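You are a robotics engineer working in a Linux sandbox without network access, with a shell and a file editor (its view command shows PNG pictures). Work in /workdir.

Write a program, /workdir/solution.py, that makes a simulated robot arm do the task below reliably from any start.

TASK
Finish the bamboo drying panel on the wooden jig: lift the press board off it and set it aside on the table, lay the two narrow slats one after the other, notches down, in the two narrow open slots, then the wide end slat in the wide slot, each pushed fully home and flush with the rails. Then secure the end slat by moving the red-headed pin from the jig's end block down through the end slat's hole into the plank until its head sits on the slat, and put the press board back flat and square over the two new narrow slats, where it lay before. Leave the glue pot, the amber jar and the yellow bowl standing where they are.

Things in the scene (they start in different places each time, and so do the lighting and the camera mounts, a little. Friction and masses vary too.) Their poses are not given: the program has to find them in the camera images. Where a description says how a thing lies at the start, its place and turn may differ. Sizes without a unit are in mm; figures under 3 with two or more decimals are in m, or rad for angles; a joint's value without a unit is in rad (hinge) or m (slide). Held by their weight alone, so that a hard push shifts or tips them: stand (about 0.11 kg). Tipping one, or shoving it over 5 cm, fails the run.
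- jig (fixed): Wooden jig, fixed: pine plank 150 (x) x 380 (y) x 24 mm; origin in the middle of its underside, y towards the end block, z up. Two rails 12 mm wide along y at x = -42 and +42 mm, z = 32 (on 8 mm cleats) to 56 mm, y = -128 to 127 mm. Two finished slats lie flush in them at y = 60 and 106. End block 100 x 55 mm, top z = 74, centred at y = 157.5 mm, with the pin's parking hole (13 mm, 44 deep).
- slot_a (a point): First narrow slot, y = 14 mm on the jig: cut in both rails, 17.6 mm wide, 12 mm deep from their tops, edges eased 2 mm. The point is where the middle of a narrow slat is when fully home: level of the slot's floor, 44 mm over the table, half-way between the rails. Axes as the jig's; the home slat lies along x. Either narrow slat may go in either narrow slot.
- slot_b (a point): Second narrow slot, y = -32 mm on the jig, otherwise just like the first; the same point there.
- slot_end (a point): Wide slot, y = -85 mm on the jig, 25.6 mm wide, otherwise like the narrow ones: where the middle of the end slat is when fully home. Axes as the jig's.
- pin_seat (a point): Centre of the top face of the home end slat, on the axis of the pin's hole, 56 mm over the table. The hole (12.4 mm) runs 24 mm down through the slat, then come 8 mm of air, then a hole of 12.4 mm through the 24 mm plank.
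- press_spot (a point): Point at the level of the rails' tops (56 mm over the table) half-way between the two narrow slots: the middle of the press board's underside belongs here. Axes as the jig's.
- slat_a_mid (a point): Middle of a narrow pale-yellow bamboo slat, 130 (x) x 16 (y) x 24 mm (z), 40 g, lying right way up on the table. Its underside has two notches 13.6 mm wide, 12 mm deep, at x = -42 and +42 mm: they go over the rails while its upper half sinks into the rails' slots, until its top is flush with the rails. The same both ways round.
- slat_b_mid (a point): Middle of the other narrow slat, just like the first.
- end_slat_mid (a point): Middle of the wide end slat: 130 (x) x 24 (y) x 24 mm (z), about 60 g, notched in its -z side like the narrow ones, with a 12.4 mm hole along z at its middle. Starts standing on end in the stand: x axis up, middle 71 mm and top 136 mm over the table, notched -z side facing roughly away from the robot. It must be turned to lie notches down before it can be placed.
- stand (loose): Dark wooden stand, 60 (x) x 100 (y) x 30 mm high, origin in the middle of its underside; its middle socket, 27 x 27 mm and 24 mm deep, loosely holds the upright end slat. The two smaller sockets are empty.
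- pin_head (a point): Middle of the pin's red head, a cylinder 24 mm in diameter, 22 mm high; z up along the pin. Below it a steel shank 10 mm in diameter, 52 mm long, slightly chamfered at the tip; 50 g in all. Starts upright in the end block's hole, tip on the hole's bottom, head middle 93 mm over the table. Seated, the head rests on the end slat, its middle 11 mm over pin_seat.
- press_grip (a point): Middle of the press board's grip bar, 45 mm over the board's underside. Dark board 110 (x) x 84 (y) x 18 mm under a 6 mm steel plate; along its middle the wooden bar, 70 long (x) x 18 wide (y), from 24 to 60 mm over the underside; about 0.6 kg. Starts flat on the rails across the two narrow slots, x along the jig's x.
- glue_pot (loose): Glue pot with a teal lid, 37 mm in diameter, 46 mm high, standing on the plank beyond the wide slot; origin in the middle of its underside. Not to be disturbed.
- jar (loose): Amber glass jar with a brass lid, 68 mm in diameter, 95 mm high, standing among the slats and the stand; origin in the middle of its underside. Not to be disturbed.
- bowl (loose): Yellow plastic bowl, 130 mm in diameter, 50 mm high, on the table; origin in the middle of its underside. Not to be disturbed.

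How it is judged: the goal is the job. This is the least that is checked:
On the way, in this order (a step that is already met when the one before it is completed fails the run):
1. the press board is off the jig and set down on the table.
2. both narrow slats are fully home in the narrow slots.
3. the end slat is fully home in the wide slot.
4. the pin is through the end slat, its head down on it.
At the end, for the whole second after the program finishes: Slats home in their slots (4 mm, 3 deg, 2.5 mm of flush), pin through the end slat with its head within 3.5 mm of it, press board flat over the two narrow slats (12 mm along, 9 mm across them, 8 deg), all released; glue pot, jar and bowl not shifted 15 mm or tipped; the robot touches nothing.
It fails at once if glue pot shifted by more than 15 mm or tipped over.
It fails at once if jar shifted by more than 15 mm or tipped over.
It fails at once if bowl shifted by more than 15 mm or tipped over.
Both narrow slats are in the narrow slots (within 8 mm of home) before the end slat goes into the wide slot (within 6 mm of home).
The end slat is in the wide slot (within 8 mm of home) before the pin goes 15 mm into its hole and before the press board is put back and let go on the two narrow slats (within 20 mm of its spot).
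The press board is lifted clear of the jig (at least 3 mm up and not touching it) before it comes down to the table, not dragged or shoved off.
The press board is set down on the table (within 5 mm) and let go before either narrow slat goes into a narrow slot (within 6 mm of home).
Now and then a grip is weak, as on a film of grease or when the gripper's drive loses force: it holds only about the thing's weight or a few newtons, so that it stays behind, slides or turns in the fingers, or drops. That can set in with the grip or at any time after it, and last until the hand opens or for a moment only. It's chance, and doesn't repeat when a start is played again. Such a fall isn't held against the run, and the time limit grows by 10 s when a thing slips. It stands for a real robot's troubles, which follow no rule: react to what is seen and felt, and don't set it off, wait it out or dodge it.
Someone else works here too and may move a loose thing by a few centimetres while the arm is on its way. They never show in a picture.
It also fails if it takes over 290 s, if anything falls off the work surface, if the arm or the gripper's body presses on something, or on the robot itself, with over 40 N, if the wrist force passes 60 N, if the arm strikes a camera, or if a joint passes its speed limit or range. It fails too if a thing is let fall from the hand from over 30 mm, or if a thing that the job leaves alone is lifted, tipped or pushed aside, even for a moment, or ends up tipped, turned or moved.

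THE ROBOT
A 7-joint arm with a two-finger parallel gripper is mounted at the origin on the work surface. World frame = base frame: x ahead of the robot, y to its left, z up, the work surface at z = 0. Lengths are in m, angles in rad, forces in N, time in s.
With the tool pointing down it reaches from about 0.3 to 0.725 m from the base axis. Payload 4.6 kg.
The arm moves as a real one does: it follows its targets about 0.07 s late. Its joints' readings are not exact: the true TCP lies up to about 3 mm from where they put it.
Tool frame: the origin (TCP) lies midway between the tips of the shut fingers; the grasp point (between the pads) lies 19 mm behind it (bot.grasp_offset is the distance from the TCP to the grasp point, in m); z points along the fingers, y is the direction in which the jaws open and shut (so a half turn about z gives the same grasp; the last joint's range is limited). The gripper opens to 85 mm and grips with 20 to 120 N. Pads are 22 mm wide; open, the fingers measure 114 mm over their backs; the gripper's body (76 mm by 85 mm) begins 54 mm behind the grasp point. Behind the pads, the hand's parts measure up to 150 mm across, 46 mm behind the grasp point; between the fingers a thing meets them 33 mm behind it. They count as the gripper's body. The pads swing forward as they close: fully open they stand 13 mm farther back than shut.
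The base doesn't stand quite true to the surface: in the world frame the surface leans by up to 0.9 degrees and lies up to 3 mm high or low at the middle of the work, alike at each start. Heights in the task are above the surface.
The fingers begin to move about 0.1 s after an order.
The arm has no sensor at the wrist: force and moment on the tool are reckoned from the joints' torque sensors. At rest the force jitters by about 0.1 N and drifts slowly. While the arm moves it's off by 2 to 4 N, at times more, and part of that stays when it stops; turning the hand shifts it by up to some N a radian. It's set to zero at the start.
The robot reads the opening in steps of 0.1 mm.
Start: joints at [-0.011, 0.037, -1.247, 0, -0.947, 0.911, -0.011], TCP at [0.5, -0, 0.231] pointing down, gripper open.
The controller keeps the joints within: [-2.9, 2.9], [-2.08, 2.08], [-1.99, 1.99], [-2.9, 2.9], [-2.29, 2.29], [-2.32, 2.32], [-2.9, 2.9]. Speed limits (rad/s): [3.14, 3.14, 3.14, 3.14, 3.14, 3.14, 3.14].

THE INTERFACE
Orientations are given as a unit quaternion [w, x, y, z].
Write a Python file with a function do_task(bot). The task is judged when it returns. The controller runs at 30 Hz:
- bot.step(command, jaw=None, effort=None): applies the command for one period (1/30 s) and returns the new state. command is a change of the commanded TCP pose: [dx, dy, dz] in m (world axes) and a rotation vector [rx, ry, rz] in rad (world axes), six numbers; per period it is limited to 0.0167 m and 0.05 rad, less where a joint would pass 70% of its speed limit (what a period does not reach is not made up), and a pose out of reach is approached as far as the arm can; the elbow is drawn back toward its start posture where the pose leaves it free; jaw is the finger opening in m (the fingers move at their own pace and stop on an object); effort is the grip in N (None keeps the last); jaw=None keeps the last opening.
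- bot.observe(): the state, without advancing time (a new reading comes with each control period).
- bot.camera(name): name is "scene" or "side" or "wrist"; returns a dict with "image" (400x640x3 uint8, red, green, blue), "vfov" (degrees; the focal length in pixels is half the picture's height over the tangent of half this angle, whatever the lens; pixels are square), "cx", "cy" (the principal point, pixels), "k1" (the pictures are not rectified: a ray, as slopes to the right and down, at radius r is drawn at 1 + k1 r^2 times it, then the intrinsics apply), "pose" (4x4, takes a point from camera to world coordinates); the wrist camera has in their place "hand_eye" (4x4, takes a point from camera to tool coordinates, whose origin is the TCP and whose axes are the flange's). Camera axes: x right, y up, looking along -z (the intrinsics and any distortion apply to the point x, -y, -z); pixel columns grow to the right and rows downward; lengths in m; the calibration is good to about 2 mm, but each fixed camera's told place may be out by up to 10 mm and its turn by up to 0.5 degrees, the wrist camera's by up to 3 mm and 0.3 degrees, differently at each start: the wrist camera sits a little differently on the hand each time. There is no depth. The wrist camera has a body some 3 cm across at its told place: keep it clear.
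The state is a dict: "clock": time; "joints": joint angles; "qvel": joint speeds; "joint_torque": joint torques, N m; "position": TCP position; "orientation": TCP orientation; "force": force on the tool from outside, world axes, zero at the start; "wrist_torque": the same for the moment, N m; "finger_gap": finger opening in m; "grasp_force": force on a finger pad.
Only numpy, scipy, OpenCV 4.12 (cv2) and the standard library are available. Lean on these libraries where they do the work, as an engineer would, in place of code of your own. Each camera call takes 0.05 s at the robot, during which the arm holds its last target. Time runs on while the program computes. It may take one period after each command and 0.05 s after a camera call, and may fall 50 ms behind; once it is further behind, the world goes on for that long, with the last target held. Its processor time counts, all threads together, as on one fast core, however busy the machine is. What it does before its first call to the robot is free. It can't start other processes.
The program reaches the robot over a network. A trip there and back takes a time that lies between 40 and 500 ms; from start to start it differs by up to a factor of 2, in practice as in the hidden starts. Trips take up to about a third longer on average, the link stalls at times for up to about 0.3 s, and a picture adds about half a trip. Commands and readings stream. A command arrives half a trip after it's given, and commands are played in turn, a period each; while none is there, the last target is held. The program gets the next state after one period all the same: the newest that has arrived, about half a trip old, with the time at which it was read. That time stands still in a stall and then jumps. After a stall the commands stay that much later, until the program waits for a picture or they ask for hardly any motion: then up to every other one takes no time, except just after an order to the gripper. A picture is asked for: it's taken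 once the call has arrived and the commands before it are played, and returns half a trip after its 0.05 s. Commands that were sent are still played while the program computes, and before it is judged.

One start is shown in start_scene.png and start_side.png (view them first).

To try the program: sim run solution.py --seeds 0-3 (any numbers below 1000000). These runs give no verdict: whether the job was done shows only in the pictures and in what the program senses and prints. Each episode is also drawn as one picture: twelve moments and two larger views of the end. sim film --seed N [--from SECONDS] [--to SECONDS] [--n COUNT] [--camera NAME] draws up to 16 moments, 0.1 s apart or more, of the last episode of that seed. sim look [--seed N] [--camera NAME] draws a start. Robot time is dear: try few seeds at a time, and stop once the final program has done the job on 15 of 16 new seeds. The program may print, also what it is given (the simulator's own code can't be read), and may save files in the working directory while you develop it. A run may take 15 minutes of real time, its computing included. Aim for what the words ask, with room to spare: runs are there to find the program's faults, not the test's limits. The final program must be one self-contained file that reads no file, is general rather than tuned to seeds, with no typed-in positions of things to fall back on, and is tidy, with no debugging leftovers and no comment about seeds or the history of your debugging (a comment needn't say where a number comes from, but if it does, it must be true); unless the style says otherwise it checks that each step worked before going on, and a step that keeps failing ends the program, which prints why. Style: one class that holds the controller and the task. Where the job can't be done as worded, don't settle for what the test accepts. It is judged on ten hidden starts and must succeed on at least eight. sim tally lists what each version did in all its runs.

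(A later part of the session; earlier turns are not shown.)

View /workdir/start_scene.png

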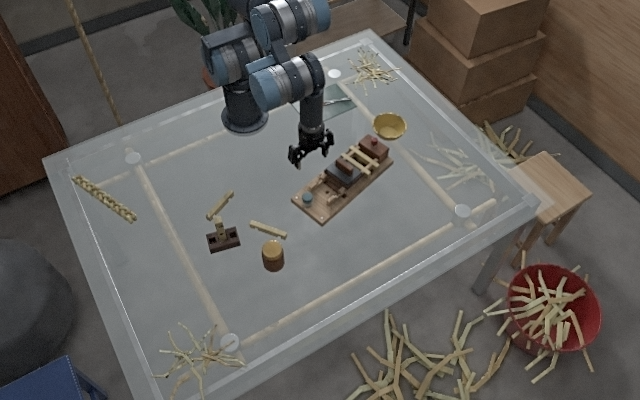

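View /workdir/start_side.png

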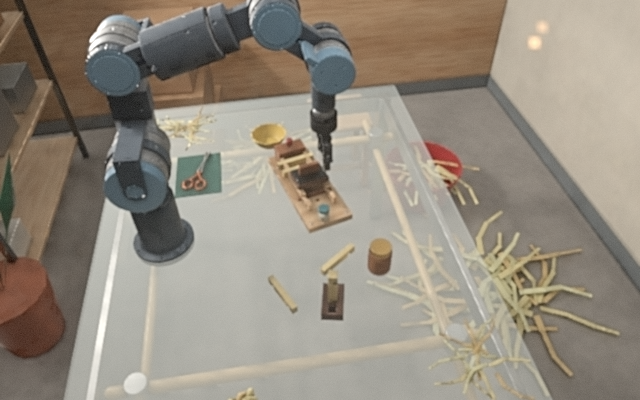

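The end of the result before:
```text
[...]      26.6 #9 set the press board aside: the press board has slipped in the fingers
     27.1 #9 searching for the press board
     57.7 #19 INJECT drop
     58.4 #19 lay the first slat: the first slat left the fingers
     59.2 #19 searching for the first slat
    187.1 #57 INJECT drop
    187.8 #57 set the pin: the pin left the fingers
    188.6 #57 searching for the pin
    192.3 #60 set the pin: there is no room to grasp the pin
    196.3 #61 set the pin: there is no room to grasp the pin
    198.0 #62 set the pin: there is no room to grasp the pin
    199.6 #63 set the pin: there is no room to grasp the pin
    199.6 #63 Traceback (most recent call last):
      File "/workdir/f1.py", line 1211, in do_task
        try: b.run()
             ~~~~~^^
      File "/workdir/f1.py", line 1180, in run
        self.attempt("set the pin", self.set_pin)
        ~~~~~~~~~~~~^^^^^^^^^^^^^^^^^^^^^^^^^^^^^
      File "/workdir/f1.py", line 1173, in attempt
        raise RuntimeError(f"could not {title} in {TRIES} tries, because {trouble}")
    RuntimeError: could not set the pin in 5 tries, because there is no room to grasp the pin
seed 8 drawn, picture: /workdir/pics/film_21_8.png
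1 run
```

```bash
cd /workdir; cut -c1-230 data/run_7aea.txt | tail -n +8 | grep -v -E 'measure jig' | head -95; python3 lib.py 7aea 1 9 20 21 22 23 58 59 60 61;  python3 lib.py 7aea t 20.5 24 | awk 'NR%4==0'
```

View /workdir/m.png

```text
 16.8 #7   measure press board 0.88 0.82 moved [ 3.3 -0.6 -0.4 -0.3 -0.1 -0.7] z 55.6
 16.9 #7   grip [  0.   0.  32. 180.   0.   0.] open 44 standoff -40 room 40
 18.1 #8   measure press board 0.79 0.89 moved [ 0.3  0.2  0.1 -0.   0.2 -0.1] z 55.7
 22.6 #9   held press board 0.65 0.86 gain 0.043 loose 0.58 0.7 moved [ 0.3  1.  -0.  -0.1  0.3  0.1] at [ 0.3 -1.  32. ] gap 17.4 22
 26.6 #9 set the press board aside: the press board has slipped in the fingers
 27.1 #9 searching for the press board
 31.1 #12   best [(0.47, array([627. ,  98.3,  -2. ])), (0.48, array([627. ,  90.3,  12. ])), (0.52, array([569. ,  88.3,  26. ])), (0.6, array([569. ,  84.3,  40. ])), (0.65, array([569. ,  86.3,  56. ]))]
 31.1 #12   search 1.55 at [568.4  86.6  55. ] finals [(1.54, array([-0., -0.,  1.]))]
 32.0 #12   grip [  0.   0.  32. 180.   0.   0.] open 44 standoff -40 room 39
 33.8 #13   measure press board 0.75 0.86 moved [-1.   0.6  0.2  0.1 -0.1  0.1] z 55.1
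 38.5 #14   held press board 0.82 0.93 gain -0.041 loose 0.82 0.0 moved [ 0.4  1.1  0.  -0.  -0.1  0.1] at [ 0.4 -1.1 32. ] gap 17.3 49
 38.5 #14   carry at 101 to [399.8  78.9  32.  179.4  14.5  -0.1]
 41.4 #15   held press board 0.92 0.92 gain -0.037 loose 0.88 0.1 moved [ 0.2 -0.2 -0.2 -0.1 -0.2  0.2] at [ 0.7 -0.9 32.2] gap 17.3 49
 46.3 #16   follow press board 1.01 [2. 0.]
 46.3 #16   measure press board 0.95 0.86 moved [-0.5 -0.2 -0.5 -0.3  0.2 -0. ] z -1.1
 46.3 #16 set the press board aside: done
 49.3 #17   follow first slat 0.90 [10. 16.]
 49.3 #17   measure first slat 1.00 0.86 moved [ 0.8 -0.5  0.2  0.   0.1 -0.6] z 12.2
 49.4 #17   grip [  0.   0.  -4. 180.   0.   0.] open 42 standoff -28 room 50
 51.0 #18   measure first slat 0.99 0.93 moved [ 1.4 -0.2 -1.4 -0.  -0.   0.1] z 10.8
 55.9 #19   held first slat 0.75 0.95 gain -0.064 loose 0.80 0.5 moved [-0.2  0.3  0.1  0.  -0.   0.5] at [-0.2 -0.3 -4.1] gap 15.4 29
 55.9 #19   carry at 77 to [561.4 108.5  76.9 179.4  14.7  -0. ]
 57.7 #19 INJECT drop
 58.4 #19 lay the first slat: the first slat left the fingers
 59.2 #19 searching for the first slat
 63.4 #22   best [(0.79, array([719.7, -23.7,  -2. ])), (0.75, array([719.7, -23.7,  12. ])), (0.71, array([717.7, -19.7,  26. ])), (0.67, array([715.7, -15.7,  40. ])), (0.61, array([715.7, -13.7,  56. ]))]
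 63.4 #22   best [(0.44, array([713.7, -21.7,   0. ]))]
 63.4 #22   search 1.85 at [717.4 -24.3   8.7] finals [(1.06, array([-0.,  0.,  1.])), (1.85, array([-0.,  1., -0.])), (0.99, array([ 0.,  0., -1.])), (1.59, array([-0., -1., -0.]))]
 64.3 #22   grip [ 25.    4.   -0.   86.  -31.3 -31.3] open 50 standoff -41 room 10
 67.8 #23   measure first slat 0.98 0.95 moved [-1.  -0.  -1.1 -0.   0.3  0.7] z 8.7
 73.0 #24   held first slat 0.94 0.95 gain -0.140 loose 0.95 0.0 moved [ 0.   0.2 -0.4 -0.   0.9 -0. ] at [-16.7  -0.4  19. ] gap 22.8 30
 73.0 #24   carry at 149 to [ 439.1  -43.8   90.  -119.8  -77.   -55.1]
 77.4 #25   held first slat 0.97 0.87 gain -0.136 loose 0.97 0.0 moved [ 1.2  0.5 -0.2 -0.  -0.2 -0.2] at [-16.1  -0.6  17.8] gap 22.8 30
 82.6 #26   measure first slat 0.93 0.81 moved [-0.4 -0.1 -0.5  0.6  0.1 -0.4] z 67.5
 82.6 #26   grip [  25.    0.    0.    0. -135.    0.] open 42 standoff -49 room 49
 84.8 #27   measure first slat 0.97 0.41 moved [-0.9 -0.4  1.3 -0.4 -0.   0.4] z 66.6
 90.5 #28   held first slat 1.00 0.50 gain 0.004 loose 1.00 0.1 moved [-0.8 -0.7 -0.   0.   0.  -0.2] at [18.2 -0.7 18.3] gap 15.3 32
 90.5 #28   carry at 138 to [336.2 209.9  12.  154.9 -33.1  64.1]
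 94.9 #29   held first slat 0.99 0.95 gain -0.050 loose 0.95 0.8 moved [ 0.2 -0.3 -0.1  0.  -0.2 -0. ] at [18.  -0.9 18.2] gap 15.3 33
 99.3 #30   follow first slat 0.90 [-2.  2.]
 99.3 #30   measure first slat 1.00 0.85 moved [-1.5 -0.9 -1.3  0.   0.1 -0.1] z 12.5
 99.4 #30   grip [  0.   0.  -4. 180.   0.   0.] open 42 standoff -28 room 38
101.0 #31   measure first slat 0.90 0.89 moved [ 0.  -0.3 -1.2 -0.   0.  -0.3] z 11.3
105.6 #32   held first slat 0.84 0.94 gain -0.063 loose 0.98 0.3 moved [-0.2  0.5  0.  -0.   0.   0.4] at [-0.2 -0.5 -4. ] gap 15.3 29
105.6 #32   carry at 77 to [ 561.4  108.3   77.  -179.4  -14.8   -0. ]
108.5 #33   held first slat 0.98 0.94 gain -0.071 loose 0.98 0.3 moved [ 0.5  0.8 -0.1 -0.   0.3 -0.6] at [ 0.3 -1.3 -3.9] gap 15.3 29
109.4 #34   held first slat 0.97 0.93 gain -0.070 loose 0.98 0.2 moved [ 0.1 -0.  -0.1 -0.   0.2 -0. ] at [ 0.4 -1.3 -3.8] gap 15.3 29
114.5 #34   pushed, -0.4 short, force [-1.   3.5  9.3]
117.6 #36   measure first slat 0.98 0.90 moved [-0.  -0.3 -0.1 -0.2  0.2  0.2] z 43.9
117.6 #36   home [ 0.1 -0.3 -0.3 -0.2  0.1  0.2]
117.6 #36 lay the first slat: done
119.5 #37   follow second slat 0.92 [0. 2.]
119.5 #37   measure second slat 1.00 0.86 moved [-0.3  1.  -0.2 -0.   0.   0.3] z 11.8
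119.6 #37   grip [  0.   0.  -4. 180.   0.   0.] open 42 standoff -28 room 39
121.2 #38   measure second slat 0.92 0.89 moved [ 0.3  0.3 -1.3 -0.   0.  -0.3] z 10.5
126.5 #39   held second slat 0.98 0.91 gain -0.058 loose 1.00 0.4 moved [-0.1  0.8 -0.1 -0.   0.3  0.4] at [-0.1 -0.8 -3.9] gap 15.4 29
126.5 #39   carry at 77 to [569.3  63.3  77.3 179.3  14.9   0.3]
129.8 #40   held second slat 0.95 0.95 gain -0.073 loose 1.00 0.2 moved [-0.3  0.3 -0.  -0.   0.1 -0.5] at [-0.4 -1.1 -3.9] gap 15.4 29
130.8 #41   held second slat 0.90 0.95 gain -0.068 loose 0.89 0.3 moved [-0.1 -0.   0.1 -0.  -0.  -0.1] at [-0.5 -1.  -4. ] gap 15.4 29
136.0 #41   pushed, -2.8 short, force [-5.6 -0.4 16.6]
139.1 #43   measure second slat 0.99 0.90 moved [ 0.3 -0.2  1.9 -0.4  0.5  0.2] z 43.7
139.1 #43   home [ 0.7 -0.1 -0.3 -0.4  0.5  0.2]
139.1 #43 lay the second slat: done
141.4 #44   follow stand 0.89 [ -8. -14.]
141.4 #44   measure stand 1.00 1.00 moved [-0.  -1.   1.4 -0.  -0.   0.5] z 1.4
141.4 #44   measure end slat 0.86 0.86 moved [ 0.1  0.9 -0.1 -0.6  0.  -0.4] z 72.5
141.5 #44   grip [ 25.    0.    0.  166.3   0.  -68.9] open 50 standoff -49 room 50
143.6 #45   measure end slat 0.97 0.89 moved [ 0.4 -0.4  2.4  0.5  1.1  0.6] z 72.8
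149.0 #46   held end slat 0.90 0.97 gain -0.149 loose 0.94 0.1 moved [ 0.7  1.2 -0.2  0.   0.3 -0.1] at [-17.1  -1.2  17.3] gap 23.2 32
149.0 #46   carry at 136 to [ 308.  -383.    12.3 -122.1   82.3   50.1]
153.2 #47   held end slat 0.92 0.56 gain -0.038 loose 0.93 0.1 moved [ 2.  -0.2  0.1  0.  -0.3  0.2] at [-15.7  -1.   15.8] gap 23.2 32
157.6 #48   follow end slat 0.90 [-2.  2.]
157.6 #48   measure end slat 1.00 0.84 moved [ 0.2  0.6 -1.   0.  -0.1 -0.5] z 14.3
157.7 #48   grip [  0.   0.  -4. 180.   0.   0.] open 38 standoff -28 room 7
159.2 #49   measure end slat 0.85 0.91 moved [ 1.7  0.2 -0.   0.   0.   0. ] z 14.3
164.6 #50   held end slat 0.90 0.92 gain -0.060 loose 0.89 0.6 moved [-0.1  0.8  0.  -0.   0.2  0.1] at [-0.1 -0.8 -4. ] gap 23.2 29
164.6 #50   carry at 77 to [578.2  11.5  77.2 179.2  15.2   0.1]
169.0 #51   held end slat 0.81 0.94 gain -0.066 loose 0.94 0.7 moved [-0.4  0.1  0.  -0.   0.2  0.1] at [-0.5 -0.9 -4. ] gap 23.2 29
169.8 #52   held end slat 0.87 0.94 gain -0.065 loose 0.94 0.5 moved [-0.  -0.1 -0.   0.   0.3  0.1] at [-0.6 -0.9 -4. ] gap 23.2 29
174.6 #52   pushed, 0.2 short, force [-1.4  1.6 11.7]
177.5 #54   measure end slat 0.99 0.91 moved [ 0.1 -0.2 -1.4 -0.2  0.5 -0.2] z 44.4
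177.5 #54   home [ 0.3 -0.5 -0.1 -0.2  0.5 -0.2]
177.5 #54 lay the end slat: done
179.4 #55   measure pin 0.84 0.86 moved [ 0.9  0.2  0.1 -0.3  0.1 -0. ] z 93.1
179.4 #55   grip [  0.   0.  -7. 180.   0.   0.] open 50 standoff -30 room 15
180.6 #56   measure pin 0.87 0.79 moved [-0.5  0.3 -0.1 -0.   0.3  0. ] z 93.0
185.9 #57   held pin 1.54 at [ -0.2  -0.2  -7.  179.9   0.    0.4]
185.9 #57   carry at 142 to [578.6  12.5 125.5 179.3  15.5   0.1]
187.1 #57 INJECT drop
187.8 #57 set the pin: the pin left the fingers
188.6 #57 searching for the pin
192.3 #60   best [(0.23, array([552.9, 108.4,   0. ])), (0.26, array([570.9,  88.4,  15. ])), (0.48, array([564.9,  86.4,  30. ])), (0.8, array([564.9,  88.4,  45. ])), (0.77, array([564.9,  86.4,  60. ])), (0.4, array([564.9,  86
192.3 #60   search 1.50 at [565.7  85.3  61.4] finals [(1.51, array([-1. ,  0.1,  0.1]))]
192.3 #60 set the pin: there is no room to grasp the pin
196.3 #61   measure pin 0.61 0.76 moved [ 0.9  0.1  0.4  0.9  0.9 -0. ] z 60.5
20.52 cmd 87.57 z 103.54 [-0.1  0.1 -0.4] 44.0 0 
20.75 cmd 86.56 z 93.69 [ 0.9  1.5 -0.2] 44.0 0 
20.90 cmd 86.56 z 92.75 [1.2 2.  1.7] 44.0 0 
21.02 cmd 86.56 z 87.76 [0.5 0.7 0.3] 44.0 0 
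21.18 cmd 86.56 z 86.45 [0.2 0.2 0.3] 44.0 0 
21.29 cmd 86.56 z 86.45 [0.3 0.2 0.3] 44.0 0 
21.42 cmd 86.56 z 86.45 [ 0.2  0.3 -0. ] 44.0 0 
21.55 cmd 86.56 z 86.45 [ 0.1  0.3 -0.3] 25.8 0 
21.69 cmd 86.56 z 86.64 [-0.7  2.8  4. ] 17.3 49 
21.83 cmd 87.45 z 86.63 [-1.1  1.9  2. ] 17.3 49 
21.94 cmd 94.53 z 86.59 [-1.4  0.7 -1.6] 17.7 24 
22.11 cmd 100.32 z 87.91 [-1.5  1.  -2.4] 17.7 22 
22.22 cmd 100.56 z 94.33 [-0.9  2.9 -2.5] 17.7 17 
22.72 cmd 100.73 z 100.74 [ 3.3  3.7 -2.8] 17.4 22 
22.85 cmd 100.41 z 100.74 [ 3.   3.3 -2. ] 17.4 22 
22.97 cmd 99.14 z 100.73 [ 2.6  3.2 -1. ] 17.4 22 
23.11 cmd 98.81 z 100.71 [2.  3.5 0. ] 17.4 22 
23.26 cmd 98.62 z 99.63 [2.3 1.1 1.1] 17.4 23 
23.38 cmd 97.49 z 99.24 [1.5 1.5 1. ] 17.4 24 
23.51 cmd 97.12 z 98.55 [ 1.6 -0.5  1.2] 17.4 24 
23.65 cmd 95.99 z 97.34 [ 0.7 -1.5  1.4] 17.4 25 
23.77 cmd 95.22 z 96.94 [ 0.1 -1.7  2.2] 17.4 26 
23.92 cmd 94.39 z 95.58 [ 0.9 -2.2  2.9] 17.6 23
```

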